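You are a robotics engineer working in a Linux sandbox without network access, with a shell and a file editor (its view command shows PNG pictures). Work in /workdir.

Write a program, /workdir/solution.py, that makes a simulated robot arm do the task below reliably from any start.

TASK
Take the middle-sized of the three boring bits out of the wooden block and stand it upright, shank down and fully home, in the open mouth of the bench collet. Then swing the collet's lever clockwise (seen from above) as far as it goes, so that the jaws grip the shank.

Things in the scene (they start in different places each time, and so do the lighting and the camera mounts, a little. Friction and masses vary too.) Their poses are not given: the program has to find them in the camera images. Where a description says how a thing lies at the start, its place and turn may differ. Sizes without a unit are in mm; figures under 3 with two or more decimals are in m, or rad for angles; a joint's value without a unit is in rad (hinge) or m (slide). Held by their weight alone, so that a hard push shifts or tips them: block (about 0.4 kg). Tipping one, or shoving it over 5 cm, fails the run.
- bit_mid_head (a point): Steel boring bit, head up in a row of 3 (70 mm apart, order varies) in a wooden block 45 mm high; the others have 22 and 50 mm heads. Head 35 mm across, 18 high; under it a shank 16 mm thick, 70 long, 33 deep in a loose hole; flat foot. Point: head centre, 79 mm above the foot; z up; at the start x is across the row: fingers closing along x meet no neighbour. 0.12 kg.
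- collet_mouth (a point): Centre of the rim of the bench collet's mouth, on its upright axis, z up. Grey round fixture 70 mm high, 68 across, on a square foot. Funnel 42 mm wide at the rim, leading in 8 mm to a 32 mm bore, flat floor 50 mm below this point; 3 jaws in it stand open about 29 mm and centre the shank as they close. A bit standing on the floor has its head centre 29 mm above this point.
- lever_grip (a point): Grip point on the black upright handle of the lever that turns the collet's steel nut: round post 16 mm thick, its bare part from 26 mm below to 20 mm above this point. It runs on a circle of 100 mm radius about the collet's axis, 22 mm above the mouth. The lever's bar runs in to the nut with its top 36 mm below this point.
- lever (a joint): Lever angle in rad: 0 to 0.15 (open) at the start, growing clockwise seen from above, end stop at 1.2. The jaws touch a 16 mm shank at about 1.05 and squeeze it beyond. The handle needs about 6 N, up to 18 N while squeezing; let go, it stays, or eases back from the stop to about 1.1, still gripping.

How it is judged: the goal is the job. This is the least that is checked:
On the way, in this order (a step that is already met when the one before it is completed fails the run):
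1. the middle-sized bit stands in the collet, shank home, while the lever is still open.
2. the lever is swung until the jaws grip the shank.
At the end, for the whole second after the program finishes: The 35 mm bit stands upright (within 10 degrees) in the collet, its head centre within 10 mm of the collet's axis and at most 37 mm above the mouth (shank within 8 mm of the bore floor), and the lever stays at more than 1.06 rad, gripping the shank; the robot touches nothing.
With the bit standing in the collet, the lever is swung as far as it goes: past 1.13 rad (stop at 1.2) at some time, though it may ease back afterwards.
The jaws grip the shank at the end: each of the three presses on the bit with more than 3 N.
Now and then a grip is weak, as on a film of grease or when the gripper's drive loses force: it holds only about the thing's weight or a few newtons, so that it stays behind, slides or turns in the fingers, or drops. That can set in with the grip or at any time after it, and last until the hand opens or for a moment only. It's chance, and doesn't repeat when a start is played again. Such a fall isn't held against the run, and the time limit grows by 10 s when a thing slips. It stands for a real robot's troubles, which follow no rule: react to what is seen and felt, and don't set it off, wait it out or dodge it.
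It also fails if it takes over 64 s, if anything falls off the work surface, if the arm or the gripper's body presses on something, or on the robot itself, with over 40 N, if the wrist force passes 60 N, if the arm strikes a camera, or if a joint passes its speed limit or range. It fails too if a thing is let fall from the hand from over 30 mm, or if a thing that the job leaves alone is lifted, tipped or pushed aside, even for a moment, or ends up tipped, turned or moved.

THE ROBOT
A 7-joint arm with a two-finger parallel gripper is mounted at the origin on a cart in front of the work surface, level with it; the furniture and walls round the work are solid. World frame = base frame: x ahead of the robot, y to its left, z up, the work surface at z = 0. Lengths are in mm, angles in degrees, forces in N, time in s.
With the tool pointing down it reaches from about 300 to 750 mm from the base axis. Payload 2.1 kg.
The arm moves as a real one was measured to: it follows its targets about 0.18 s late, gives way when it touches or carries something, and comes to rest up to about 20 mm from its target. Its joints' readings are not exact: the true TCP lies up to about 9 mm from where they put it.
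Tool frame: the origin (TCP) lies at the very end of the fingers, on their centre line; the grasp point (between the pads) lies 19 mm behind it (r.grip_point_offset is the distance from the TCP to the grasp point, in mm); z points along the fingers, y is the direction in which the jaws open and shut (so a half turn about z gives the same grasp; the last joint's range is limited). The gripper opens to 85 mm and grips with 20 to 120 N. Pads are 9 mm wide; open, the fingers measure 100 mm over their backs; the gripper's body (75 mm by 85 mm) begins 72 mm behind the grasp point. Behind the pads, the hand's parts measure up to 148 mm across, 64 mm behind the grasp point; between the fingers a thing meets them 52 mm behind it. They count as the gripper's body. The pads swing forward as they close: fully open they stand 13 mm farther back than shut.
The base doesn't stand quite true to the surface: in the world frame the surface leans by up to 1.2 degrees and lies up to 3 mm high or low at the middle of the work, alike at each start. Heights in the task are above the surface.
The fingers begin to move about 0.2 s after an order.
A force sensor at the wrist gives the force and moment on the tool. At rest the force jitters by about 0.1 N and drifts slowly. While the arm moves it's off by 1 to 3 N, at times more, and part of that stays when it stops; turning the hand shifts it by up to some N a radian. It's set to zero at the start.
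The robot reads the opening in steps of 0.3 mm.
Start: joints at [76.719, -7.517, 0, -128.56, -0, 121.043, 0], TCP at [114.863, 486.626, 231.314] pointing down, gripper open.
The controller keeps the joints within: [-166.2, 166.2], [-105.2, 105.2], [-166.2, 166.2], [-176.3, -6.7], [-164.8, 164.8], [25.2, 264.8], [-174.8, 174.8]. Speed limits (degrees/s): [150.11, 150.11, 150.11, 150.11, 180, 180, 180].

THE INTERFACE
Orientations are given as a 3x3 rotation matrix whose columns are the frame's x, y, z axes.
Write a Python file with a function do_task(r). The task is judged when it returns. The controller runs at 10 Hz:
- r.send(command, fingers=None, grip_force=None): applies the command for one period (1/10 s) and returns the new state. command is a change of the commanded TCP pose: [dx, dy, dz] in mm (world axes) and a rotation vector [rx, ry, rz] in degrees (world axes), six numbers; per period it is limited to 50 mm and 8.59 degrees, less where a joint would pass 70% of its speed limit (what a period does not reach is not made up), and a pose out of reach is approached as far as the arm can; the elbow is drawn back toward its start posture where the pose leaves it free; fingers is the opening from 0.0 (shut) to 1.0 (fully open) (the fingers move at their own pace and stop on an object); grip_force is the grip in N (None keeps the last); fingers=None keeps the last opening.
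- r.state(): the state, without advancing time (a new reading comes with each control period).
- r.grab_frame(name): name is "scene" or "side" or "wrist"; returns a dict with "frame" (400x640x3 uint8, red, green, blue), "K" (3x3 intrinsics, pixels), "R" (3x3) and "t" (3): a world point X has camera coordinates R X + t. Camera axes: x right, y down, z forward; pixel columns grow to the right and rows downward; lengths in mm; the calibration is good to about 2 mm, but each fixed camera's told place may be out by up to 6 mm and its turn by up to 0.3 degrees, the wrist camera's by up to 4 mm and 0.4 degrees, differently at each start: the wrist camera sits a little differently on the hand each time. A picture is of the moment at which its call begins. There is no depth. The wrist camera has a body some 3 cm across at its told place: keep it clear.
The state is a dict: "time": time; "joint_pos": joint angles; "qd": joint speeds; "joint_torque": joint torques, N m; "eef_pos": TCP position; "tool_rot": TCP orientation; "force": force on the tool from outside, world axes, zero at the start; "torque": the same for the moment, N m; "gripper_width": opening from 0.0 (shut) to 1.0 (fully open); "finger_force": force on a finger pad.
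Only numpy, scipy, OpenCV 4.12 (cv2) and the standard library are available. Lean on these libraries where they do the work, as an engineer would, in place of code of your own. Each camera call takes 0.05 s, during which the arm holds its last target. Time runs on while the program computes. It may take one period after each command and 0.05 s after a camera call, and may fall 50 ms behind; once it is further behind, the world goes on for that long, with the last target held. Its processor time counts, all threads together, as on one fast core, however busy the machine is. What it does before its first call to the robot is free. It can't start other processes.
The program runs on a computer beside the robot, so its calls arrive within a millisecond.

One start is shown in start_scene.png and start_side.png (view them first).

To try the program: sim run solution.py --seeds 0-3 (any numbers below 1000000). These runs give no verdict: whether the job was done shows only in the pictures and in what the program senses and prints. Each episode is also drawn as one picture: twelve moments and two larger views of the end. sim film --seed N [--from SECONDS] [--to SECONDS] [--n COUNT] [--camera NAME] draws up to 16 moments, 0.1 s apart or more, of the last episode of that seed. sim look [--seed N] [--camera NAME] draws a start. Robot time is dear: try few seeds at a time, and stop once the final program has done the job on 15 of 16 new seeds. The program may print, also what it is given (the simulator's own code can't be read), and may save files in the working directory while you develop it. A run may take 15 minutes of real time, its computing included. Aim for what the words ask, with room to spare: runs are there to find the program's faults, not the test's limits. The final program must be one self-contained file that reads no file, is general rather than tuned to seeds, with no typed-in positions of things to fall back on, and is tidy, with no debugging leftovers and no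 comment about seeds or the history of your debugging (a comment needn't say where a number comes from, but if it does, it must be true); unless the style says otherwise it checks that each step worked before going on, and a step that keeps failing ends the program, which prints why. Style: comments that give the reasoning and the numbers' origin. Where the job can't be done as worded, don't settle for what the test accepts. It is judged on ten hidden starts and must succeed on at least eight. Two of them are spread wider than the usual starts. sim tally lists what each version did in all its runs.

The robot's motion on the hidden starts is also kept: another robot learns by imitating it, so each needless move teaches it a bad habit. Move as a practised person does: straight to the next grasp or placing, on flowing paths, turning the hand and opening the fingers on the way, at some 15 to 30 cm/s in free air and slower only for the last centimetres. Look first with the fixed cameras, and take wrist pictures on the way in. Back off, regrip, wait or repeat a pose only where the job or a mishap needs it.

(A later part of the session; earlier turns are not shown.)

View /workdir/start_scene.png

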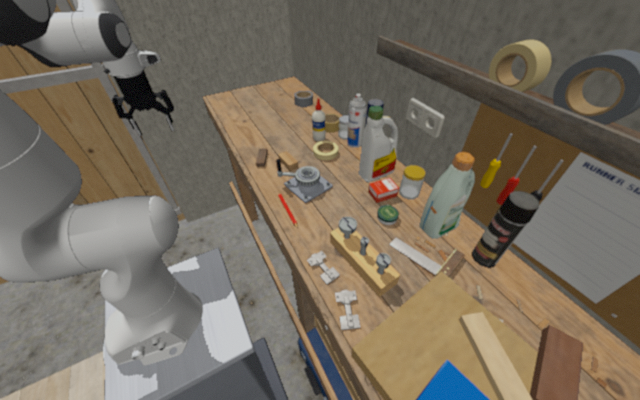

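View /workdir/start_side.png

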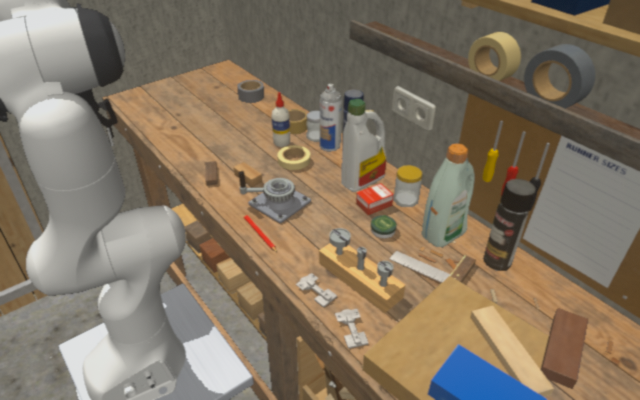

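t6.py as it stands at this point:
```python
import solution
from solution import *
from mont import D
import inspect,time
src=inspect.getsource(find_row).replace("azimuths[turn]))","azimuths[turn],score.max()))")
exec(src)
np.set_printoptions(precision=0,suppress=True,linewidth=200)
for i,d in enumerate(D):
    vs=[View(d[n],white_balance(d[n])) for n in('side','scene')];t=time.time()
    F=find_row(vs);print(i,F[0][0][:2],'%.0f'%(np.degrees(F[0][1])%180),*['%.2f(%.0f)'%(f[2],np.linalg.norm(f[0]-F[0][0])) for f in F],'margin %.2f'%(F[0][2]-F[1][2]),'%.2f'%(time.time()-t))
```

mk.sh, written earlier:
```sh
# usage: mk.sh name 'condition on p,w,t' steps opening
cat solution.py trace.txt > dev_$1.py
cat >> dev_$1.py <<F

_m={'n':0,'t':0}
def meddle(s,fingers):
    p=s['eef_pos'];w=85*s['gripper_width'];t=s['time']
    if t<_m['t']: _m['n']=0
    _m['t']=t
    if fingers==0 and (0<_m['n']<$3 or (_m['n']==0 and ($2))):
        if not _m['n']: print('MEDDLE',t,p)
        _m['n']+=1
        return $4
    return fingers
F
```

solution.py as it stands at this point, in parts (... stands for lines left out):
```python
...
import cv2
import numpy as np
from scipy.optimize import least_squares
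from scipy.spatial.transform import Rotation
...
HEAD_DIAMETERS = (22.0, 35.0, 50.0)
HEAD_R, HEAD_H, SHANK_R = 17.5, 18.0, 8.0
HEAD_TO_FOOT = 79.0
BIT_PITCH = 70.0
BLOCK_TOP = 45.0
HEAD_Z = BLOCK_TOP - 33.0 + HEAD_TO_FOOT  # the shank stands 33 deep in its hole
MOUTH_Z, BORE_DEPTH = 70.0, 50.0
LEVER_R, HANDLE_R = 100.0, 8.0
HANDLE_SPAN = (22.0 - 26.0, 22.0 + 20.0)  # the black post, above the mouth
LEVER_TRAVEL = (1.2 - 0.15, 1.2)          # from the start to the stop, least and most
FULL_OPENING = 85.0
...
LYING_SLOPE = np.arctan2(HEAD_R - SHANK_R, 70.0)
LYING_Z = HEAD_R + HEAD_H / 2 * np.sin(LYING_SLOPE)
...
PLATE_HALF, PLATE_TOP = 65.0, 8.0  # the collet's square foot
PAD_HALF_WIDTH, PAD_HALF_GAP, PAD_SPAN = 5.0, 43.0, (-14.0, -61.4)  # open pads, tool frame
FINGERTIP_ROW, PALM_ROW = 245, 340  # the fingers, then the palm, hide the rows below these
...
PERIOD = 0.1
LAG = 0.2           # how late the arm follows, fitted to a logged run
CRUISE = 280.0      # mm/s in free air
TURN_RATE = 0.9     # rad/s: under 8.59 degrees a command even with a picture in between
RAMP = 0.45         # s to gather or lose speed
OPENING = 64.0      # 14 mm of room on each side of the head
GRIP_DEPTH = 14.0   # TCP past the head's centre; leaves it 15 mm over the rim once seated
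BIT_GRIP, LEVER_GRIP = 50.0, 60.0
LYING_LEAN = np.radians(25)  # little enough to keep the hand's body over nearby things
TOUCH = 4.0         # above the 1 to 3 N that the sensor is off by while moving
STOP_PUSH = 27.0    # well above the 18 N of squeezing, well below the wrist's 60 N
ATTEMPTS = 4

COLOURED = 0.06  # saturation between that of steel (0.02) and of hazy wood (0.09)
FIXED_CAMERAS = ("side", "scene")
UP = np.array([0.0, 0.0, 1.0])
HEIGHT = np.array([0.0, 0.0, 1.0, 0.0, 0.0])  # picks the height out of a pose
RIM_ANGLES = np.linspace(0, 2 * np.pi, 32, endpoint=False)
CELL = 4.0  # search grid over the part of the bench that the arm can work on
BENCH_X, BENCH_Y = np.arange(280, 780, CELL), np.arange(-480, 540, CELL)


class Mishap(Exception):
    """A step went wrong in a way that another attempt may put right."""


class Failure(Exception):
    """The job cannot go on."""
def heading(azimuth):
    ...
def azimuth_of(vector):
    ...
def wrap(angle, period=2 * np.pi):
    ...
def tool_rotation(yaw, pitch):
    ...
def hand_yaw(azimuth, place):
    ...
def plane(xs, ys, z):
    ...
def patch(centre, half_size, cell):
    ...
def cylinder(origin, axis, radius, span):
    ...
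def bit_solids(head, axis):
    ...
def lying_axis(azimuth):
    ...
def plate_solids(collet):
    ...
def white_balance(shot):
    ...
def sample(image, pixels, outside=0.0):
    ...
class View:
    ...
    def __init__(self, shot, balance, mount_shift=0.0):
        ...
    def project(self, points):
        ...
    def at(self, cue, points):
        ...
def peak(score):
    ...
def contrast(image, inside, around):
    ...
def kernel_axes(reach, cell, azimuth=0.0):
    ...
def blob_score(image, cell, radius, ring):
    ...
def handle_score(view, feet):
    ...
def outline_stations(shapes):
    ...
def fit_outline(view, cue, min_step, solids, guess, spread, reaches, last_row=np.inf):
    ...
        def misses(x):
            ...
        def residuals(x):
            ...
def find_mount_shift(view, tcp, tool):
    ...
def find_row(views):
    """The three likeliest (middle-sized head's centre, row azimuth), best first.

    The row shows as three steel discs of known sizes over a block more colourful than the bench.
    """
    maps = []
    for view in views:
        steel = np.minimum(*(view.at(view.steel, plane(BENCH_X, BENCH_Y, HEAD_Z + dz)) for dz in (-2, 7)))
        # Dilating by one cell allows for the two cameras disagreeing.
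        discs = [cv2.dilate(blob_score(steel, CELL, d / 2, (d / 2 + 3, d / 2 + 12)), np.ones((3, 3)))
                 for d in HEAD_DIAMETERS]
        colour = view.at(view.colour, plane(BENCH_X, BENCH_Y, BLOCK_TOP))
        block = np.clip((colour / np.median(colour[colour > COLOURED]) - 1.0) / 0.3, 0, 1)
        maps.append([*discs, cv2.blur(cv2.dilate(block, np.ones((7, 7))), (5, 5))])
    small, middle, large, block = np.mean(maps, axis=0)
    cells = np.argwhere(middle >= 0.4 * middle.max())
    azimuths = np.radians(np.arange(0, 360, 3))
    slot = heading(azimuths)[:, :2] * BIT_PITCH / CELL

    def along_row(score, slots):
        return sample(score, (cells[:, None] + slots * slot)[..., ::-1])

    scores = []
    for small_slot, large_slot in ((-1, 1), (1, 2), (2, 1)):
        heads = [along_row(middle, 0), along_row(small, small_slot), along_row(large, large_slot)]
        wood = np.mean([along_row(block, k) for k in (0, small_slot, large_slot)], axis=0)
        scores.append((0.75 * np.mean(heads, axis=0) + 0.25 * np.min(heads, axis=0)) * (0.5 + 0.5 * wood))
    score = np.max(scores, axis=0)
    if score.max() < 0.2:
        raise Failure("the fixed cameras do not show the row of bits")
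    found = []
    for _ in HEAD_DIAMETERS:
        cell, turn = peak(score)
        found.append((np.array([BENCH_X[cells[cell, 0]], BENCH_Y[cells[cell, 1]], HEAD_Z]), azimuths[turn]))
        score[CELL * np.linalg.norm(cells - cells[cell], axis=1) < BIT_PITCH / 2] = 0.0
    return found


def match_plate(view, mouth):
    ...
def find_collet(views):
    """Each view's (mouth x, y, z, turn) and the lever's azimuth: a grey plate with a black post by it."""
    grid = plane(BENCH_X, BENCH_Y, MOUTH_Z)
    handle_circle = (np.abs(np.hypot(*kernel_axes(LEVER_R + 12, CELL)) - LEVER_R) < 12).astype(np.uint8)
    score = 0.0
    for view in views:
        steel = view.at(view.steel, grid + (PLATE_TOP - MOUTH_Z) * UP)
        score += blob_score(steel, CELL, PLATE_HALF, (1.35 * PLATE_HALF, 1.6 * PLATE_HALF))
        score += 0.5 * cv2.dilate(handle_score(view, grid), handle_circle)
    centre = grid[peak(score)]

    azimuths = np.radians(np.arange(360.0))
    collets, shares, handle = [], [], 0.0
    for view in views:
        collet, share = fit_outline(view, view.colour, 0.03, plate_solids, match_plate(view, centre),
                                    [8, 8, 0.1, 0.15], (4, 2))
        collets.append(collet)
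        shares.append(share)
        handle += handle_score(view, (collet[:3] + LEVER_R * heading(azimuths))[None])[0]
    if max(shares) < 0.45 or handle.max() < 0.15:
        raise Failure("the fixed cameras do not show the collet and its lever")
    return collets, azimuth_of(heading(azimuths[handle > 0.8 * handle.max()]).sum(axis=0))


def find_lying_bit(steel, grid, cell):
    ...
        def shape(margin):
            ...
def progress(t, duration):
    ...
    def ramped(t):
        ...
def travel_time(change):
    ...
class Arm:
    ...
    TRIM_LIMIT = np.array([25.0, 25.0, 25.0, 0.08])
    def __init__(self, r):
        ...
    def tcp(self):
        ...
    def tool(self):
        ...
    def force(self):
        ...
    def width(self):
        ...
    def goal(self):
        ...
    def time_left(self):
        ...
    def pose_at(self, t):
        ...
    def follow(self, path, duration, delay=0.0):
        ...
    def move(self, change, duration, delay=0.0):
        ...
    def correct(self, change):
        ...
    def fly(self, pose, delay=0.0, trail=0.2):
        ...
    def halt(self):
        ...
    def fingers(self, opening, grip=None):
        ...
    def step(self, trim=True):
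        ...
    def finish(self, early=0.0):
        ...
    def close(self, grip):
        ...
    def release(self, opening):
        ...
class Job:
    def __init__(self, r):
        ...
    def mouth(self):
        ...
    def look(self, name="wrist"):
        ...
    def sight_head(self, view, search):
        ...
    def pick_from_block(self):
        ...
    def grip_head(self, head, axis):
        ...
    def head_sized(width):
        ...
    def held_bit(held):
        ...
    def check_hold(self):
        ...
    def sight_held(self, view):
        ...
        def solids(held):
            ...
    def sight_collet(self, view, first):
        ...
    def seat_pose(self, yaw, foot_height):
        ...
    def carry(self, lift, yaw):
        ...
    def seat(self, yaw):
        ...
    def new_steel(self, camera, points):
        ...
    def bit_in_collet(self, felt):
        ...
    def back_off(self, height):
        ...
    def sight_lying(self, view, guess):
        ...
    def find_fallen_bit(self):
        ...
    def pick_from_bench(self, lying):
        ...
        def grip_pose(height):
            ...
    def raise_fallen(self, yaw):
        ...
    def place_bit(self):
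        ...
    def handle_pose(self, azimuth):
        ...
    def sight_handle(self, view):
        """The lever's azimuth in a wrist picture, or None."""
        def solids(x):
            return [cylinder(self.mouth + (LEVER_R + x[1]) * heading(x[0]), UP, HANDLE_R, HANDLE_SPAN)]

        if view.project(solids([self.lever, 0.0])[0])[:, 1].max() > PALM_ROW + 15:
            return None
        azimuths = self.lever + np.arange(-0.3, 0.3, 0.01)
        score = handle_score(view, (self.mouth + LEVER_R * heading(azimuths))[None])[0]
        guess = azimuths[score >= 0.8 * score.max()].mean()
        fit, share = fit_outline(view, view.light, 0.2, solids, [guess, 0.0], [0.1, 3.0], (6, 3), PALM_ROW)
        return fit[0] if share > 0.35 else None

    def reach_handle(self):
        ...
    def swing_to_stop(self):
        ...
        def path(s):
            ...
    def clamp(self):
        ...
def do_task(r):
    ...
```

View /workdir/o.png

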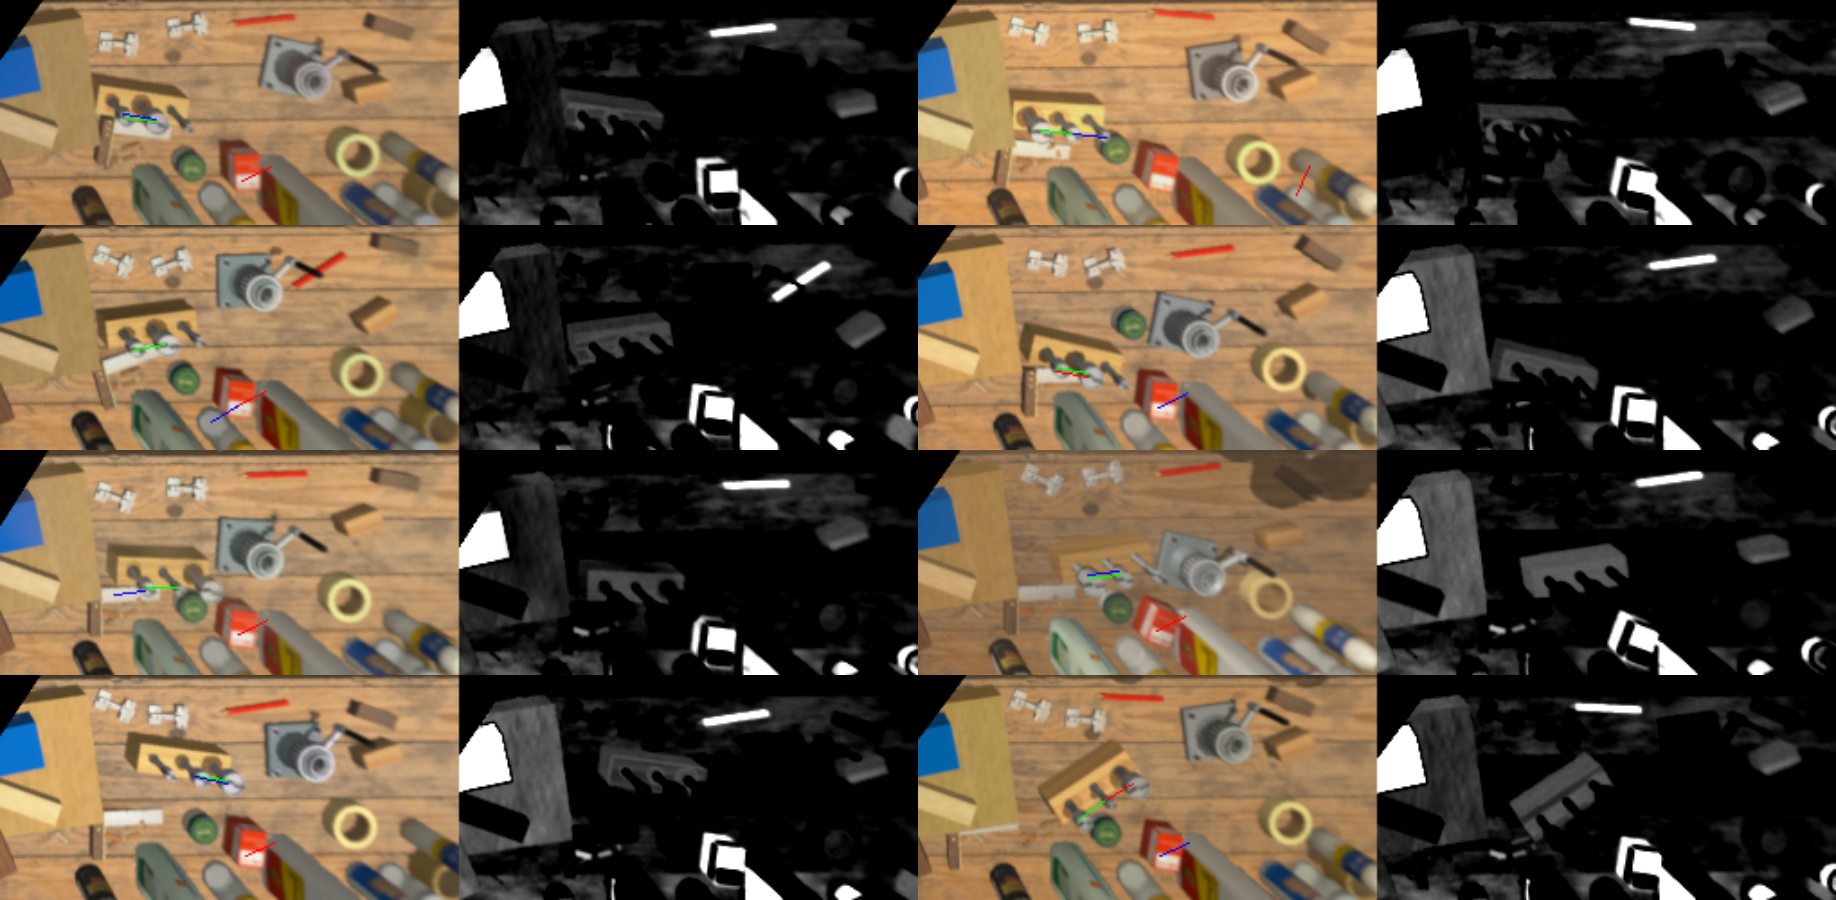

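```bash
cd /workdir; python3 - <<'E'
s=open('solution.py').read()
def rep(a,b):
    global s
    assert s.count(a)==1,a
    s=s.replace(a,b)
a=s.index("        block = np.clip((colour");b=s.index("    small, middle, large, block")
s=s[:a]+'''        richness = colour / np.median(colour[colour > COLOURED])  # bench 1, block about 1.3, paint over 2
        block = ((richness > 1.05) & (richness < 1.7)).astype(np.float32)
        # The bits hide about half of the block's top.
        maps.append([*discs, np.minimum(cv2.blur(block, (11, 11)) / 0.4, 1.0)])
'''+s[b:]
rep("(0.5 + 0.5 * wood)","(0.4 + 0.6 * wood)")
open('solution.py','w').write(s)
E
python3 t6.py | awk '{printf "%s  |  ", $0; if(NR%2==0)print ""}'
```

```text
0 [460. -80.] 66 0.81(0) 0.59(79) 0.56(143) margin 0.22 0.05  |  1 [516. -60.] 87 0.82(0) 0.58(68) 0.56(68) margin 0.25 0.04  |  
2 [568. -88.] 84 0.80(0) 0.59(68) 0.56(137) margin 0.21 0.05  |  3 [516. -52.] 72 0.83(0) 0.61(141) 0.56(71) margin 0.22 0.05  |  
4 [ 544. -204.] 84 0.65(0) 0.55(68) 0.49(137) margin 0.10 0.07  |  5 [ 512. -196.] 90 0.76(0) 0.56(68) 0.52(140) margin 0.20 0.05  |  
6 [ 552. -136.] 81 0.81(0) 0.59(72) 0.58(137) margin 0.22 0.05  |  7 [492. -76.] 111 0.81(0) 0.59(139) 0.57(67) margin 0.22 0.05  |  
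8 [ 576. -136.] 84 0.61(0) 0.60(514) 0.56(529) margin 0.01 0.04  |  9 [560. -56.] 120 0.76(0) 0.60(70) 0.56(70) margin 0.16 0.06  |  
10 [524.  64.] 93 0.76(0) 0.59(136) 0.53(68) margin 0.17 0.05  |  11 [504.  -8.] 108 0.79(0) 0.58(68) 0.58(71) margin 0.21 0.05  |  
12 [444.  56.] 99 0.84(0) 0.60(142) 0.57(69) margin 0.25 0.04  |  13 [516. -48.] 84 0.82(0) 0.58(70) 0.57(68) margin 0.24 0.05  |  
14 [ 516. -196.] 96 0.79(0) 0.59(140) 0.56(69) margin 0.19 0.05  |  15 [ 556. -180.] 99 0.64(0) 0.59(72) 0.55(134) margin 0.05 0.06  |  
16 [608.  60.] 87 0.79(0) 0.60(321) 0.59(136) margin 0.19 0.05  |  17 [572.  40.] 96 0.69(0) 0.57(141) 0.52(73) margin 0.13 0.04  |  
18 [ 596. -172.] 78 0.65(0) 0.57(71) 0.51(135) margin 0.08 0.06  |  19 [544. -92.] 117 0.82(0) 0.60(68) 0.60(140) margin 0.22 0.05  |  
20 [ 544. -120.] 78 0.77(0) 0.58(144) 0.58(70) margin 0.19 0.05  |  21 [444.   4.] 102 0.72(0) 0.57(68) 0.54(70) margin 0.15 0.04  |  
22 [ 600. -140.] 114 0.74(0) 0.59(68) 0.56(138) margin 0.15 0.05  |  23 [536.  76.] 102 0.81(0) 0.59(71) 0.57(143) margin 0.21 0.05  |  
24 [520.  36.] 126 0.78(0) 0.58(140) 0.57(72) margin 0.20 0.05  |  25 [504. -32.] 105 0.71(0) 0.55(138) 0.54(67) margin 0.17 0.05  |  
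26 [ 584. -120.] 120 0.59(0) 0.48(139) 0.47(205) margin 0.11 0.05  |  27 [ 524. -128.] 87 0.68(0) 0.59(68) 0.53(136) margin 0.08 0.07  |  
28 [548. -92.] 117 0.81(0) 0.61(145) 0.59(70) margin 0.20 0.06  |  29 [ 464. -136.] 99 0.83(0) 0.59(73) 0.59(143) margin 0.24 0.04  |  
30 [488.  56.] 93 0.69(0) 0.56(76) 0.55(140) margin 0.13 0.06  |  31 [524. -64.] 90 0.81(0) 0.58(140) 0.55(72) margin 0.22 0.05  |  
32 [520. -44.] 105 0.78(0) 0.58(70) 0.57(71) margin 0.20 0.05  |  33 [456.  -8.] 96 0.85(0) 0.61(69) 0.59(68) margin 0.25 0.05  |  
34 [564.  56.] 96 0.81(0) 0.60(137) 0.59(72) margin 0.21 0.05  |  35 [524. -28.] 126 0.78(0) 0.59(72) 0.58(69) margin 0.18 0.05  |  
36 [568. -68.] 81 0.79(0) 0.59(74) 0.57(69) margin 0.20 0.05  |  37 [544.   4.] 99 0.74(0) 0.60(142) 0.59(210) margin 0.13 0.05  |  
38 [656. -48.] 81 0.73(0) 0.58(70) 0.56(136) margin 0.15 0.05  |  39 [588.   8.] 78 0.74(0) 0.57(139) 0.49(73) margin 0.17 0.05  |  
40 [600. -72.] 96 0.79(0) 0.61(68) 0.58(450) margin 0.18 0.06  |  41 [556. -32.] 99 0.61(0) 0.51(72) 0.48(131) margin 0.11 0.05  |  
42 [536.   0.] 72 0.64(0) 0.52(71) 0.49(142) margin 0.11 0.05  |  43 [504. -44.] 84 0.82(0) 0.57(72) 0.56(69) margin 0.25 0.05  |  
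44 [ 492. -104.] 78 0.81(0) 0.57(73) 0.56(71) margin 0.24 0.04  |  45 [528. -56.] 72 0.82(0) 0.58(76) 0.56(67) margin 0.24 0.05  |  
46 [ 552. -160.] 99 0.75(0) 0.55(138) 0.54(73) margin 0.20 0.06  |  47 [568.  76.] 96 0.72(0) 0.58(64) 0.57(140) margin 0.14 0.07  |  
48 [508.  48.] 96 0.65(0) 0.52(72) 0.49(141) margin 0.13 0.08  |  49 [532. -96.] 120 0.84(0) 0.61(141) 0.59(70) margin 0.23 0.05  |  
50 [ 604. -112.] 90 0.75(0) 0.57(68) 0.55(140) margin 0.18 0.05  |  51 [ 580. -144.] 96 0.70(0) 0.59(68) 0.55(137) margin 0.10 0.05  |  
52 [ 564. -128.] 90 0.74(0) 0.58(72) 0.56(144) margin 0.17 0.06  |  53 [616. -88.] 78 0.83(0) 0.61(68) 0.59(69) margin 0.22 0.05  |  
54 [588. -48.] 84 0.63(0) 0.54(138) 0.50(434) margin 0.10 0.05  |  55 [536.   0.] 114 0.81(0) 0.59(69) 0.56(72) margin 0.22 0.04  |  
56 [556.   4.] 111 0.73(0) 0.59(70) 0.55(142) margin 0.14 0.04  |  57 [ 572. -192.] 96 0.75(0) 0.56(68) 0.55(137) margin 0.19 0.04  |  
58 [ 504. -116.] 63 0.84(0) 0.61(68) 0.58(140) margin 0.23 0.05  |  59 [ 596. -120.] 123 0.82(0) 0.60(139) 0.58(71) margin 0.21 0.05  |  
60 [ 584. -160.] 90 0.63(0) 0.61(70) 0.55(148) margin 0.03 0.05  |  61 [ 476. -124.] 102 0.81(0) 0.59(72) 0.57(70) margin 0.22 0.05  |  
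62 [ 540. -112.] 96 0.82(0) 0.60(72) 0.59(68) margin 0.22 0.05  |  63 [484.   4.] 117 0.83(0) 0.61(141) 0.58(70) margin 0.21 0.04  |
```

```bash
cd /workdir; python3 - <<'E'
s=open('solution.py').read()
def rep(a,b):
    global s
    assert s.count(a)==1,a
    s=s.replace(a,b)
rep("np.arange(-480, 540, CELL)\n","np.arange(-480, 540, CELL)\nIN_REACH = np.hypot(BENCH_X[:, None], BENCH_Y) < 750.0\n")
rep("np.argwhere(middle >= 0.4 * middle.max())","np.argwhere(IN_REACH & (middle >= 0.4 * middle[IN_REACH].max()))")
rep("centre = grid[peak(score)]","centre = grid[peak(score * IN_REACH)]")
rep("""        score[CELL * np.linalg.norm(cells - cells[cell], axis=1) < BIT_PITCH / 2] = 0.0
""","""        if len(found) == 1:  # only the order may be in doubt: the others must be in this row
            score[CELL * np.linalg.norm(cells - cells[cell], axis=1) > 2.3 * BIT_PITCH] = -1.0
        score[CELL * np.linalg.norm(cells - cells[cell], axis=1) < BIT_PITCH / 2] = -1.0
""")
open('solution.py','w').write(s)
E
python3 - <<'E'
import os;os.chdir('/workdir')
s=open('t6.py').read().replace("exec(src)","src=src.replace('if len(found) == 1','if 0');exec(src)");open('t6.py','w').write(s)
E
python3 t6.py | awk '{split($(NF-4),a,"[()]"); if (a[2]>160 || $(NF-1)<0.08) print}'
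bash mk.sh lever "8<w<14 and s['finger_force']>30 and abs(s['qd'][6])>25" 8 0.9
cat >> dev_lever.py <<'E'
_fr=find_row
def find_row(v):
    F=_fr(v); return [F[1],F[2],F[0]]
E
bash mk.sh over "25<w<36 and p[1]>150 and p[2]<150" 3 0.46
sim run dev_lever.py --seeds 19; sim run dev_over.py --seeds 20
```

```text
8 [ 576. -136.] 84 0.61(0) 0.54(524) 0.48(72) margin 0.07 0.04
15 [ 556. -180.] 99 0.64(0) 0.59(72) 0.55(134) margin 0.05 0.05
60 [ 584. -160.] 90 0.63(0) 0.61(70) 0.55(148) margin 0.03 0.04
seed 19: ran (25.41 s, 0.16 s of it while the program computed)
  peaks (forces smoothed over 0.04 s; joint_speed as a share of its limit): {'wrist_N': 32.69, 'joint_speed': 0.38}
  printed:
    8.46 grip_head  held [ -1.04 -14.36  -0.01] head [546.2  -99.84  95.93] err [-0.5 -1.6  0.4]
    11.21 carry   err [4.6 5.  1.6]
    12.96 seat  below home 0.2 held [ -0.05 -16.36  -0.04] err [-2.3 -0.7 -9.9]
    14.26 reach_handle  lever change -0.048 err [ 0.7 -1.4  1. ]
    14.26 bit_in_collet True  err [ 0.7 -1.4  1. ]
    MEDDLE 15.5083 [469.35 318.38  87.6 ]
    16.3 s: the handle slipped out of the fingers
    19.16 reach_handle  lever change -0.288 err [2.8 2.6 0.1]
    23.16 swing_to_stop  travel 1.024 end-plate 70.1 err [14.4 -6.4 -0.5]
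    Done: the bit stands in the collet and the lever has been swung to its stop.
    log 3271_3160 ff [51, 2, 59]
       sight_head [0.21, 0.28, 0.27, 0.26, 0.2, 0.21, 0.19, 0.2, 0.2, 0.22, 0.21, 0.18, 0.29, 0.26, 0.21, 0.26, 0.26, 0.26, 0.27, 0.26, 0.78, 0.51, 0.77, 0.9, 0.91, 0.91, 0.9]
       sight_held [0.67, 0.75, 0.34]
       sight_collet [1.0, 0.84, 0.91, 0.88, 0.89, 0.91, 0.91, 0.93]
       sight_handle [0.35, 0.64, 0.71]
seed 19 drawn, picture: /workdir/pics/film_90_19.png
1 run
seed 20: ran (16.59 s, 0.14 s of it while the program computed)
  peaks (forces smoothed over 0.04 s; joint_speed as a share of its limit): {'wrist_N': 30.53, 'joint_speed': 0.34}
  printed:
    4.89 grip_head  held [ -1.89 -18.34  -0.01] head [ 540.7  -123.94  100.8 ] err [-0.6 -1.9  4.3]
    7.94 carry   err [ 7.8  2.8 -0.4]
    MEDDLE 8.3917 [498.96 286.47 149.07]
    9.39 seat  below home -14.6 held [ -0.46 -18.2   -0.03] err [ -5.   -1.8 -13.6]
    10.69 reach_handle  lever change -0.050 err [-0.9  0.8 -0.1]
    10.69 bit_in_collet True  err [-0.9  0.8 -0.1]
    14.34 swing_to_stop  travel 1.060 end-plate 69.8 err [7.  0.2 1. ]
    Done: the bit stands in the collet and the lever has been swung to its stop.
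    log 3390_3266 ff [0, 52, 44, 0, 50, 59]
       sight_head [0.72, 0.89, 1.0, 0.98, 0.9, 0.9, 0.9, 0.9]
       sight_held [0.62, 0.72, 0.41]
       sight_collet [0.97, 0.92, 0.88, 0.88, 0.88, 0.89, 0.9]
       sight_handle [0.5, 0.72]
seed 20 drawn, picture: /workdir/pics/film_91_20.png
1 run
```

```bash
cd /workdir; sed -i 's/np.arange(-0.3, 0.3, 0.01)/np.arange(-0.5, 0.5, 0.01)/' solution.py; python3 - <<'E'
import pickle,numpy as np
log=pickle.load(open('logs/3385_3270.pkl','rb'))[0]
t=np.array([s['time'] for *_,s in log]);p=np.array([s['eef_pos'] for *_,s in log]);v=np.linalg.norm(np.diff(p,axis=0),axis=1)/np.diff(t)
print(' '.join('%.1f:%.0f'%(a,b) for a,b in zip(t[1:],v)))
E
sed -n '/^class Arm/,$p' solution.py; awk 'length>120' solution.py
```

```text
0.5:1 0.6:26 0.7:96 0.8:195 0.9:277 1.0:309 1.1:306 1.2:294 1.3:284 1.4:281 1.5:283 1.6:286 1.7:286 1.8:284 1.9:281 2.0:278 2.1:273 2.2:264 2.3:257 2.4:260 2.5:269 2.6:286 2.7:297 2.8:279 2.9:267 3.0:265 3.1:266 3.3:260 3.5:294 3.6:267 3.8:161 3.9:82 4.0:65 4.2:87 4.3:101 4.4:89 4.5:52 4.6:20 4.7:16 4.8:11 4.9:2 5.0:14 5.1:5 5.2:7 5.3:6 5.4:26 5.5:66 5.6:120 5.7:188 5.8:235 5.9:233 6.0:183 6.1:112 6.2:33 6.3:19 6.4:18 6.5:9 6.6:3 6.7:2 6.8:4 6.9:5 7.0:5 7.2:11 7.3:43 7.5:95 7.7:128 7.8:122 8.0:109 8.1:108 8.2:95 8.3:71 8.4:36 8.5:11 8.6:7 8.7:5 8.8:2 8.9:2 9.0:8 9.1:2 9.2:1 9.3:0 9.4:3 9.5:25 9.6:86 9.7:170 9.8:241 9.9:253 10.0:199 10.1:146 10.2:192 10.3:269 10.4:329 10.6:299 10.7:243 10.8:282 10.9:287 11.1:256 11.2:235 11.4:129 11.6:30 11.7:31 11.8:35 12.0:43 12.1:44 12.2:46 12.3:55 12.4:72 12.5:92 12.6:104 12.7:108 12.8:101 12.9:85 13.0:62 13.1:19 13.2:4 13.3:1 13.4:2 13.5:0 13.6:1 13.7:13 13.8:43 13.9:91 14.0:144 14.1:189 14.2:200 14.3:152 14.4:63 14.6:11 14.7:8 14.8:3 14.9:6 15.0:8 15.1:7 15.2:8 15.3:23 15.4:0 15.5:0 15.6:0 15.7:0 15.8:14 15.9:60 16.0:82 16.1:88 16.2:89 16.3:89 16.4:89 16.5:89 16.6:89 16.7:90 16.8:90 16.9:86 17.0:59 17.1:30 17.2:24 17.3:21 17.4:10 17.5:3 17.6:3 17.7:3 17.8:2 17.9:4 18.0:7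 18.1:6 18.2:22 18.3:29 18.4:18 18.5:13 18.6:48 18.7:89 18.8:131 18.9:144 19.0:114 19.1:57
class Arm:
    """Plays a sum of smooth strokes that may overlap, so moves and corrections flow together.

    Joint friction leaves the soft arm up to 20 mm from its target; a PI loop trims that away in
    position and yaw. A small tilt is left alone: trimming it frees the sticky
    wrist joints at odd moments, which throws the TCP sideways.
    """

    TRIM_LIMIT = np.array([25.0, 25.0, 25.0, 0.08])

    def __init__(self, r):
        self.r = r
        self.state = r.state()
        self.start_tool = self.tool
        yaw, pitch, _ = Rotation.from_matrix(self.tool).as_euler("ZYX")
        self.origin = np.array([*self.tcp, yaw, pitch])
        self.strokes, self.clock = [], 0.0
        self.trim, self.integral, self.error = np.zeros((3, 4))
        self.sent = self.tcp, tool_rotation(yaw, pitch)
        self.history = [(self.state["time"], *self.origin)]
        self.opening = self.grip = None

    @property
    def tcp(self):
        return np.asarray(self.state["eef_pos"], float)

    @property
    def tool(self):
        return np.asarray(self.state["tool_rot"], float)

    @property
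    def force(self):
        return np.asarray(self.state["force"], float)

    @property
    def width(self):
        return FULL_OPENING * self.state["gripper_width"]

    @property
    def goal(self):
        return self.pose_at(np.inf)

    @property
    def time_left(self):
        return max((start + duration for start, duration, _ in self.strokes), default=0.0) - self.clock

    def pose_at(self, t):
        return self.origin + sum(path(progress(t - start, duration)) for start, duration, path in self.strokes)

    def follow(self, path, duration, delay=0.0):
        """Add a stroke; path(s) is the change of pose for s in 0..1."""
        self.strokes.append((self.clock + delay, duration, path))

    def move(self, change, duration, delay=0.0):
        change = np.pad(change, (0, 5 - len(change)))
        self.follow(lambda s: s * change, duration, delay)

    def correct(self, change):
        """Blend in a new estimate of where the hand is going."""
        self.move(change, max(0.4, 1.5 * travel_time(change) - 0.45))

    def fly(self, pose, delay=0.0, trail=0.2):
        """Cross over to `pose` and return the crossing's time.

        A rise comes at the start; a descent ends `trail` seconds after the crossing.
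        """
        change = pose - self.goal
        across = travel_time(change * (1 - HEIGHT))
        vertical = RAMP + max(abs(change[2]) / (0.5 * CRUISE), trail)
        self.move(change * (1 - HEIGHT), across, delay)
        self.move(change * HEIGHT, vertical, delay + (max(0.0, across + trail - vertical) if change[2] < 0 else 0.0))
        return across

    def halt(self):
        """Drop the rest of the plan."""
        self.origin, self.strokes = self.pose_at(self.clock), []
        self.move(np.zeros(3), PERIOD)

    def fingers(self, opening, grip=None):
        self.opening, self.grip = opening / FULL_OPENING, grip

    def step(self, trim=True):
        """Play one period. In contact `trim` must be off, or it would press ever harder."""
        now = self.r.state()["time"]
        self.history = self.history[-12:] + [(now + 1e-4, *self.history[-1][1:])]
        self.clock += PERIOD + min(now - self.state["time"], 0.05)  # make up for one picture
        pose = self.pose_at(self.clock)
        shift = pose[:3] + self.trim[:3] - self.sent[0]
        turn = (tool_rotation(pose[3] + self.trim[3], pose[4]) * self.sent[1].inv()).as_rotvec()
        # Stay inside the controller's limits, so that the sum of the commands stays known.
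        scale = 1 / max(1.0, np.linalg.norm(shift) / 49.0, np.linalg.norm(turn) / 0.149)
        self.state = self.r.send([*(scale * shift), *np.degrees(scale * turn)],
                                 fingers=self.opening, grip_force=self.grip)
        self.sent = self.sent[0] + scale * shift, Rotation.from_rotvec(scale * turn) * self.sent[1]
        self.history.append((self.state["time"], *pose))

        # The error is taken against where the plan was one lag ago.
        times, *columns = np.transpose(self.history)
        recent = np.array([np.interp(self.state["time"] - LAG + np.array([-0.06, 0, 0.06]), times, c) for c in columns])
        due, velocity = recent.mean(axis=1), (recent[:3, 2] - recent[:3, 0]) / 0.12
        twist = (tool_rotation(*due[3:]) * Rotation.from_matrix(self.tool).inv()).as_rotvec()
        self.error = np.append(due[:3] - self.tcp, twist[2])
        if trim:
            # At speed the error is mostly drag, and integrating it would make the hand overshoot.
            level, total = np.linalg.norm(velocity[:2]), np.linalg.norm(velocity)
            gain = 0.18 / (1 + (np.array([level, level, 1.5 * total, level]) / 70.0) ** 2)
            self.integral = np.clip(self.integral + gain * self.error, -self.TRIM_LIMIT, self.TRIM_LIMIT)
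            # The arm rings at about 1.4 Hz with a proportional gain near 1; this is a quarter of that.
            self.trim = self.integral + 0.25 * self.error
            # A tilt beyond friction's 3 degrees is a turn that the speed limit cut short: send it again.
            missed = twist[:2] - np.clip(twist[:2], -0.05, 0.05)
            self.sent = self.sent[0], Rotation.from_rotvec([*(-0.2 * missed), 0.0]) * self.sent[1]

    def finish(self, early=0.0):
        while self.time_left > early:
            self.step()

    def close(self, grip):
        """Order the grip once the hand is in place, and return the opening when the fingers rest."""
        for _ in range(6):
            if np.linalg.norm(self.error[:2]) < 2.5:
                break
            self.step()
        self.fingers(0.0, grip)
        start = self.width
        for count in range(15):
            before = self.width
            self.step(trim=count < 2)  # the fingers start 0.2 s after the order
            if self.width < start - 3 and before - self.width < 2.0:
                break
        return self.width

    def release(self, opening):
        """Open, and return as soon as the pads are clear."""
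        self.fingers(opening)
        clear = min(self.width + 8.0, opening - 2.0)
        for _ in range(15):
            self.step(trim=False)
            if self.width > clear:
                return
        raise Failure("the fingers do not open")


# ========================================= Job ==========================================

class Job:
    def __init__(self, r):
        """Survey the bench from the start pose."""
        self.r = r
        shots = {name: r.grab_frame(name) for name in (*FIXED_CAMERAS, "wrist")}
        self.arm = Arm(r)
        self.balance = {name: white_balance(shot) for name, shot in shots.items()}
        *self.first_views, wrist = (View(shots[name], self.balance[name]) for name in shots)
        self.mount_shift = find_mount_shift(wrist, self.arm.tcp, self.arm.tool)
        (self.head, self.row), *self.other_heads = find_row(self.first_views)
        self.first_collets, self.lever = find_collet(self.first_views)
        self.collet = np.append(np.mean(self.first_collets, axis=0)[:3], self.first_collets[0][3])
        self.lever_start = self.lever
        self.held = None  # the bit in the tool frame: head x, head z, tilt about the closing axis

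    @property
    def mouth(self):
        return self.collet[:3]

    def look(self, name="wrist"):
        return View(self.r.grab_frame(name), self.balance[name], self.mount_shift if name == "wrist" else 0.0)

    # ------------------------------------ Picking up ------------------------------------

    def sight_head(self, view, search):
        """The standing head's centre in a wrist picture, or None."""
        guess = self.head
        if not 45 < view.project(guess)[1] < PALM_ROW - 30:
            return None
        if search:  # the rough place is good to 2 cm; the neighbours are 7 cm away
            grid = patch(guess + 5 * UP, 70, 2.0)
            score = blob_score(view.at(view.steel, grid), 2.0, HEAD_R, (HEAD_R + 3, HEAD_R + 10))
            score[np.linalg.norm(grid - guess, axis=2) > 32] = -1
            guess = grid[peak(score)] - 5 * UP
        # The fitted height follows from the size, so a head of another size cannot pass.
        head, share = fit_outline(view, view.colour, 0.04, lambda x: bit_solids(x, -UP)[:1],
                                  guess, [8, 8, 6], (8, 4, 2))
        return head if share > 0.6 and abs(head[2] - HEAD_Z) < 22 else None

    def pick_from_block(self):
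        """Fly to the bit, sighting it on the way in, and grip its head across the row.

        Returns False, with the hand still above the heads, if no 35 mm head is there.
        """
        arm, hover = self.arm, 42.0  # the fingertips cross 33 mm over the heads
        across = arm.fly(np.array([*(self.head + hover * UP), hand_yaw(self.row, self.head), 0.0]))
        arrival = arm.clock + across
        arm.finish(early=1.4)
        arm.fingers(OPENING)
        sightings, sinking = 0, False
        while not sinking or arm.time_left > 0:
            # Farther off the head is out of view; at the very end a correction would come too late.
            if np.linalg.norm((arm.tcp - self.head)[:2]) < 170 and (arm.tcp[2] > self.head[2] + 15 or not sinking):
                head = self.sight_head(self.look(), search=not sightings)
                if head is not None:
                    change = (head - self.head) * (0.6 if sightings else 1.0)
                    self.head, sightings = self.head + change, sightings + 1
                    arm.correct(change)
            if not sinking and sightings >= 2 and arm.clock > arrival - 0.25:
                arm.move(-(hover + GRIP_DEPTH) * UP, 0.9)
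                sinking = True
            if not sinking and arm.time_left < -0.8:
                return False
            arm.step()
        self.grip_head(self.head, -UP)
        return True

    def grip_head(self, head, axis):
        arm = self.arm
        width = arm.close(BIT_GRIP)
        if not self.head_sized(width):
            raise Mishap(f"the fingers closed to {width:.0f} mm, not on the 35 mm head")
        x, _, z = arm.tool.T @ (head - arm.tcp)
        axis = arm.tool.T @ axis
        self.held = np.array([x, z, np.arctan2(axis[0], axis[2])])

    @staticmethod
    def head_sized(width):
        """Halfway to the other heads' sizes, less the 3 mm that the pads give."""
        return 25.5 < width < 39.5

    # -------------------------------- Carrying and seating ------------------------------

    @staticmethod
    def held_bit(held):
        """Head centre and axis in the tool frame; the fingers centre the bit in y."""
        return np.array([held[0], 0.0, held[1]]), np.array([np.sin(held[2]), 0.0, np.cos(held[2])])

    def check_hold(self):
        if not self.head_sized(self.arm.width):
            raise Mishap("the bit slipped out of the fingers")

    def sight_held(self, view):
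        """Follow the bit if it slides or turns in the fingers. It shows only against wood."""
        tcp, tool = self.arm.tcp, self.arm.tool

        def solids(held):
            head, axis = self.held_bit(held)
            return bit_solids(tcp + tool @ head, tool @ axis)

        held, share = fit_outline(view, view.colour, 0.04, solids, self.held, [3, 6, 0.15], (14, 6, 2))
        # The pads hide the head's sides, hence the low share; steel beside the foot would mislead.
        head, axis = self.held_bit(held)
        beside = head + HEAD_TO_FOOT * axis + 2 * SHANK_R * heading(np.radians([90.0, 135, 180, 225, 270]))
        if share > 0.35 and view.at(view.steel, (tcp + beside @ tool.T)[None]).max() < 0.5:
            self.held = held
        elif view.at(view.steel, patch(tcp + tool @ self.held_bit(self.held)[0], 8, 2.0)).mean() < 0.15:
            raise Mishap("the bit is no longer seen between the fingers")

    def sight_collet(self, view, first):
        collet, share = fit_outline(view, view.colour, 0.025, plate_solids, self.collet, [12, 12, 6, 0.1],
                                    (26, 12, 4, 2) if first else (8, 4, 2), FINGERTIP_ROW)
        if share > 0.5:
            self.collet = self.collet + (collet - self.collet) * (1.0 if first else 0.6)
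        return share > 0.5

    def seat_pose(self, yaw, foot_height):
        """The pose that holds the bit upright on the collet's axis, its foot so high over the mouth."""
        head, axis = self.held_bit(self.held)
        foot = tool_rotation(yaw, self.held[2]).apply(head + HEAD_TO_FOOT * axis)
        return np.array([*(self.mouth + foot_height * UP - foot), yaw, self.held[2]])

    def carry(self, lift, yaw):
        """Lift the bit and bring it over the mouth, watching the bit and then the collet."""
        arm, hover = self.arm, 20.0
        rise = travel_time(lift * UP) + 0.1
        arm.move(lift * UP, rise)
        # The crossing starts when the foot is out of its hole; the descent runs on into `seat`.
        across = arm.fly(self.seat_pose(yaw, hover), delay=0.6 * rise, trail=0.8)
        arrival = arm.clock + 0.6 * rise + across
        sightings, next_look = 0, arm.clock + rise
        # The last error of tracking is trimmed away while the foot sinks to the funnel.
        while arm.clock < arrival + 0.4 or sightings < 2 or np.linalg.norm(arm.error[:2]) > 9.0:
            if arm.time_left < -1.0:
                if sightings:
                    break
                raise Failure("the wrist camera does not find the collet")
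            arm.step()
            self.check_hold()
            near = np.linalg.norm((arm.tcp - self.mouth)[:2]) < 100
            if near or arm.clock >= next_look:
                view, next_look = self.look(), arm.clock + 0.35
< truncated lines 289-303 >
...es, deep = 0, False
            while touches < (1 if deep else 3) and arm.time_left > -0.3:  # the funnel gets time to guide
                arm.step(trim=not deep and not touches)
                self.check_hold()
                push = arm.force - rest
                touches = touches + 1 if push[2] > TOUCH else 0
                # The rim and funnel stop the foot 42 to 50 mm early; a bit that has slid down
                # unseen but is still held meets the floor at most 24 mm early.
                deep = arm.tcp[2] < home + 27
            arm.halt()
            if deep:
                arm.move((arm.tcp[2] - arm.goal[2]) * UP, 0.3)
                arm.release(OPENING)
                return
            # The funnel pushes the foot toward the axis.
            nudge[:2] += 3.5 * push[:2] / max(np.linalg.norm(push[:2]), 1.0)
            arm.move(self.seat_pose(yaw, 8.0) + nudge - arm.goal, 0.7)
            arm.finish(early=-LAG)
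        raise Failure("the shank does not go into the collet")

    def new_steel(self, camera, points):
        """At each point, how surely (0..1) a fixed camera shows steel where it saw colour at the start.

        Steel leaves under 0.3 of the wood's saturation, a shadow about 0.9.
        """
        view, first = self.look(FIXED_CAMERAS[camera]), self.first_views[camera]
        faded = np.clip((0.7 - view.colour / (first.colour + 1e-3)) / 0.3, 0, 1) * (first.colour > COLOURED)
        hand = view.project(cylinder(self.arm.tcp, -self.arm.tool[:, 2], 55.0, (10.0, 500.0)))
        cv2.fillConvexPoly(faded, cv2.convexHull(hand.astype(np.int32)), 0.0)  # colourless too
        return view.at(faded, points)

    def bit_in_collet(self, felt):
        """Whether a fixed camera sees the head, which stands out past the collet against the bench.

        If both have something grey behind it, only `felt` (the floor was touched) can tell.
        """
        for camera, (first, collet) in enumerate(zip(self.first_views, self.first_collets)):
            top = patch(collet[:3] + (HEAD_TO_FOOT - BORE_DEPTH + HEAD_H / 2) * UP, 14, 2.0)
            coloured = first.at(first.colour, top) > COLOURED
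            if coloured.mean() > 0.5:
                if self.new_steel(camera, top)[coloured].mean() > 0.3:
                    return True
                felt = False
        return felt

    # ----------------------------------- After a slip -----------------------------------

    def back_off(self, height):
        """Stop, open the hand and take it straight up to `height` if it is lower."""
        arm = self.arm
        arm.halt()
        arm.release(OPENING)
        rise = max(0.0, height - arm.goal[2]) * UP
        arm.move(rise, travel_time(rise) + 0.1)
        arm.finish(early=0.2)

    def sight_lying(self, view, guess):
        """A lying bit's (head x, y, z, head azimuth) in a wrist picture, or None."""
        fit, share = fit_outline(view, view.colour, 0.025, lambda x: bit_solids(x[:3], lying_axis(x[3])),
                                 guess, [8, 8, 5, 0.2], (10, 5, 2), PALM_ROW)
        return fit if share > 0.55 else None

    def find_fallen_bit(self):
        """Find the bit lying on the bench: roughly as new steel in the fixed cameras, then from above."""
        arm = self.arm
        grid = plane(BENCH_X, BENCH_Y, SHANK_R + 4)
        new = np.mean([self.new_steel(camera, grid) for camera in range(len(FIXED_CAMERAS))], axis=0)
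        score, head, azimuth = find_lying_bit(new, grid, CELL)
        if score > 0.25:
            middle, radius = head + 0.4 * HEAD_TO_FOOT * lying_axis(azimuth), 80.0
        else:  # hidden from them, so most likely close behind the block
            middle, radius = (self.head + self.mouth) / 2, 170.0
        middle[2] = SHANK_R + 4

        yaw = arm.goal[3]
        arm.fly(np.array([*(middle + 30 * heading(yaw) + (120 + radius) * UP), yaw, 0.0]))
        arm.finish(early=-LAG)
        view, grid = self.look(), patch(middle, radius + 90, 3.0)
        grid_seen = (np.linalg.norm(grid - middle, axis=2) < radius) & (view.project(grid)[..., 1] < FINGERTIP_ROW)
        _, head, azimuth = find_lying_bit(view.at(view.steel, grid) * grid_seen, grid, 3.0)
        lying = self.sight_lying(view, [*head[:2], LYING_Z + self.head[2] - HEAD_Z, azimuth])
        if lying is None:
            raise Mishap("the fallen bit is not to be seen lying on the bench")
        return lying

    def pick_from_bench(self, lying):
        """Grip a fallen bit's head with the hand leaning away from the shank.

        The wrist can then stand the bit up by leaning the other way.
        """
        arm, hover = self.arm, 125.0  # the fingertips cross over the standing bits

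        def grip_pose(height):
            bearing = azimuth_of(lying)
            yaw = bearing + np.clip(wrap(lying[3] - bearing), -2.95, 2.95)  # the last joint's range
            tcp = lying[:3] + tool_rotation(yaw, LYING_LEAN).apply([0, 0, 13.0])  # 7 mm over the bench
            return np.array([*(tcp + height * UP), yaw, LYING_LEAN])

        arm.fly(grip_pose(hover))
        arm.finish(early=0.2)
        rest = arm.force
        arm.move(-hover * UP, 1.8)
        while arm.time_left > -LAG:
            arm.step()
            if arm.force[2] - rest[2] > 2 * TOUCH:
                if arm.tcp[2] > lying[2]:
                    self.back_off(lying[2] + hover)
                    raise Failure("the fallen bit lies too close to something for the fingers to fit")
                arm.halt()  # the fingertips are on the bench, which is deep enough
                arm.move((arm.tcp[2] + 2 - arm.goal[2]) * UP, 0.3)
                arm.finish()
                break
            if 30 < arm.tcp[2] - lying[2] < 100 and (fit := self.sight_lying(self.look(), lying)) is not None:
                before, lying = grip_pose(0.0), (lying + fit) / 2
                change = grip_pose(0.0) - before
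                arm.correct(np.append(change[:3], wrap(change[3])))
        self.grip_head(lying[:3], lying_axis(lying[3]))

    def raise_fallen(self, yaw):
        """Lift the bit clear of the row and turn to `yaw` with the hand upright."""
        arm = self.arm
        lift, turn = 185.0 * UP, np.array([0.0, 0.0, 0.0, yaw, 0.0]) - arm.goal * [0, 0, 0, 1, 1]
        arm.move(lift, travel_time(lift) + 0.2)
        arm.move(turn, travel_time(turn), delay=0.8)
        while arm.time_left > 0.4:
            arm.step()
            self.check_hold()
            if arm.tcp[2] > 120:
                self.sight_held(self.look())

    def place_bit(self):
        """Get the bit into the collet from wherever it is, and the hand to the lever's handle."""
        arm, in_block = self.arm, True
        for _ in range(ATTEMPTS):
            try:
                if in_block:
                    while not self.pick_from_block():
                        if self.held is not None:  # it was there before it slipped
                            in_block = False
                            raise Mishap("the bit is no longer in the block")
                        if not self.other_heads:
                            raise Failure("the wrist camera finds no 35 mm head in the block")
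                        self.head, self.row = self.other_heads.pop(0)
                    # Lift the foot 20 mm over the other heads, and turn the hand along the
                    # lever already, so that it can slide straight out to the handle.
                    yaw = hand_yaw(self.lever, self.mouth)
                    self.carry(HEAD_TO_FOOT + HEAD_H / 2 + 20, yaw)
                    self.seat(yaw)
                elif not self.bit_in_collet(felt=False):  # it may have dropped straight in
                    self.pick_from_bench(self.find_fallen_bit())
                    # Leaning the hand straight back would line it up with the forearm, where
                    # the wrist flips; it leans to the side away from the lever instead.
                    yaw = azimuth_of(self.mouth) + np.radians(45)
                    self.raise_fallen(yaw)
                    self.carry(0.0, yaw)
                    self.seat(yaw)
                self.reach_handle()
                if self.bit_in_collet(felt=True):
                    return
                raise Mishap("the bit does not stand in the collet")
            except Mishap as mishap:
                print(f"{arm.state['time']:.1f} s: {mishap}")
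                # A bit that was lost right over its hole is looked for there first.
                in_block = in_block and np.linalg.norm((arm.tcp - self.head)[:2]) < 25
                self.back_off(self.head[2] + 42 if in_block else 220.0)
        raise Failure("the bit could not be stood in the collet")

    # ------------------------------------- The lever ------------------------------------

    def handle_pose(self, azimuth):
        """Pads on the post, closing along its path; the fingertips stay 30 mm over the bar."""
        yaw = hand_yaw(self.lever_start, self.mouth) + azimuth - self.lever_start
        return np.array([*(self.mouth + LEVER_R * heading(azimuth) + 17 * UP), yaw, 0.0])

    def sight_handle(self, view):
        """The lever's azimuth in a wrist picture, or None."""
        def solids(x):
            return [cylinder(self.mouth + (LEVER_R + x[1]) * heading(x[0]), UP, HANDLE_R, HANDLE_SPAN)]

        if view.project(solids([self.lever, 0.0])[0])[:, 1].max() > PALM_ROW + 15:
            return None
        azimuths = self.lever + np.arange(-0.5, 0.5, 0.01)
        score = handle_score(view, (self.mouth + LEVER_R * heading(azimuths))[None])[0]
        guess = azimuths[score >= 0.8 * score.max()].mean()
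        fit, share = fit_outline(view, view.light, 0.2, solids, [guess, 0.0], [0.1, 3.0], (6, 3), PALM_ROW)
        return fit[0] if share > 0.35 else None

    def reach_handle(self):
        """Bring the open fingers round the handle, sighting it on the way."""
        arm = self.arm
        change = self.handle_pose(self.lever) - arm.goal
        aside = abs(change[:3] @ heading(self.lever + np.pi / 2))
        sliding = aside < 15 and np.abs(change[3:]).max() < 0.25 and change[2] > -25
        if sliding:  # from the seated bit the post comes straight in between the fingers
            arm.move(change * HEIGHT, 0.5)
            arm.move(change * (1 - HEIGHT), 1.0)
        else:
            rise = max(0.0, change[2] + 65) * UP
            arm.move(rise, 0.7)
            arm.fly(self.handle_pose(self.lever) + 55 * HEIGHT, delay=0.5 if rise.any() else 0.0)
            arm.move(-55 * UP, 1.0, delay=arm.time_left - 0.2)
        azimuth = None
        while arm.time_left > 0:
            arm.step()
            if azimuth is None and arm.time_left < (0.4 if sliding else 0.9):
                view = self.look()
                if not sliding:  # the readings' error is another after a big change of posture
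                    self.sight_collet(view, first=True)
                azimuth = self.sight_handle(view)
                self.lever = self.lever if azimuth is None else azimuth
                change = self.handle_pose(self.lever) - arm.goal
                if np.linalg.norm(change[:3]) > 2.0:
                    arm.correct(change)

    def swing_to_stop(self):
        """Swing the gripped handle clockwise until the stop is felt."""
        arm = self.arm
        start, rest, rest_tool = self.lever, arm.force, arm.tool
        # The sensor has an offset that turns with the hand and was zeroed in the start pose;
        # the reading in free air gives it. The last rows keep it small if the hand has hardly turned.
        offset = np.linalg.lstsq(np.vstack([rest_tool - arm.start_tool, 0.1 * np.eye(3)]),
                                 np.append(rest, np.zeros(3)), rcond=None)[0]
        width = arm.close(LEVER_GRIP)
        if not 7 < width < 22:
            raise Mishap(f"the fingers closed to {width:.0f} mm, not on the handle")

        # The arm is soft (about 0.3 N/mm), so its target must run ahead along the tangent:
        # by 15 mm to keep the lever moving, and by up to 14 cm more to squeeze and meet the stop.
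        end = self.lever_start - np.mean(LEVER_TRAVEL)
        arc, first = min(end - start, 0.0), self.handle_pose(start)
        duration = RAMP + max(0.3, -arc / TURN_RATE)

        def path(s):
            azimuth = start + s * arc
            lead = 15.0 * min(1.0, 10 * s) * heading(azimuth - np.pi / 2)
            return self.handle_pose(azimuth) - first + np.pad(lead, (0, 2))

        arm.follow(path, duration)
        arm.move(140 * heading(end - np.pi / 2), 2.0, delay=duration - 0.35)
        while True:
            arm.step(trim=False)
            azimuth = self.lever + wrap(azimuth_of(arm.tcp - self.mouth) - self.lever)
            push = (arm.force - rest - (arm.tool - rest_tool) @ offset) @ heading(azimuth + np.pi / 2)
            if not 5 < arm.width < 30 or self.lever_start - azimuth > LEVER_TRAVEL[1] + 0.2:
                trouble = "the handle slipped out of the fingers"
                break
            self.lever = azimuth
            if push > STOP_PUSH:
                short = self.lever_start - azimuth < LEVER_TRAVEL[0] - 0.1
                trouble = "the lever jammed short of its stop" if short else None
                break
            if arm.time_left < -0.5:
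                trouble = "the lever's stop was not felt"
                break

        # Take the load off before opening, or the hand would spring ahead.
        arm.halt()
        arm.move(self.handle_pose(azimuth) - arm.goal, 0.55)
        while arm.time_left > 0.25:
            arm.step(trim=False)
        arm.release(55.0)  # room for the handle to ease back by 10 mm
        if trouble:
            raise Mishap(trouble)

    def clamp(self):
        """Close the collet, lift the hand clear and check that the lever stays."""
        arm, self.lever_start = self.arm, self.lever
        for attempt in range(ATTEMPTS):
            try:
                if attempt:
                    self.reach_handle()
                self.swing_to_stop()
                stop = self.lever
                arm.move(55 * UP, 0.75)
                arm.finish(early=-0.1)
                azimuth = self.sight_handle(self.look())
                if azimuth is None or azimuth - stop < 0.2:  # easing back by 0.1 is normal
                    return
                self.lever = azimuth
                raise Mishap("the lever has come open again")
            except Mishap as mishap:
                print(f"{arm.state['time']:.1f} s: {mishap}")
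                self.back_off(self.handle_pose(self.lever)[2] + 55)
        raise Failure("the lever could not be swung to its stop")


def do_task(r):
    try:
        job = Job(r)
        job.place_bit()
        job.clamp()
        print("Done: the bit stands in the collet and the lever has been swung to its stop.")
    except Failure as failure:
        print(f"Stopped: {failure}.")
```

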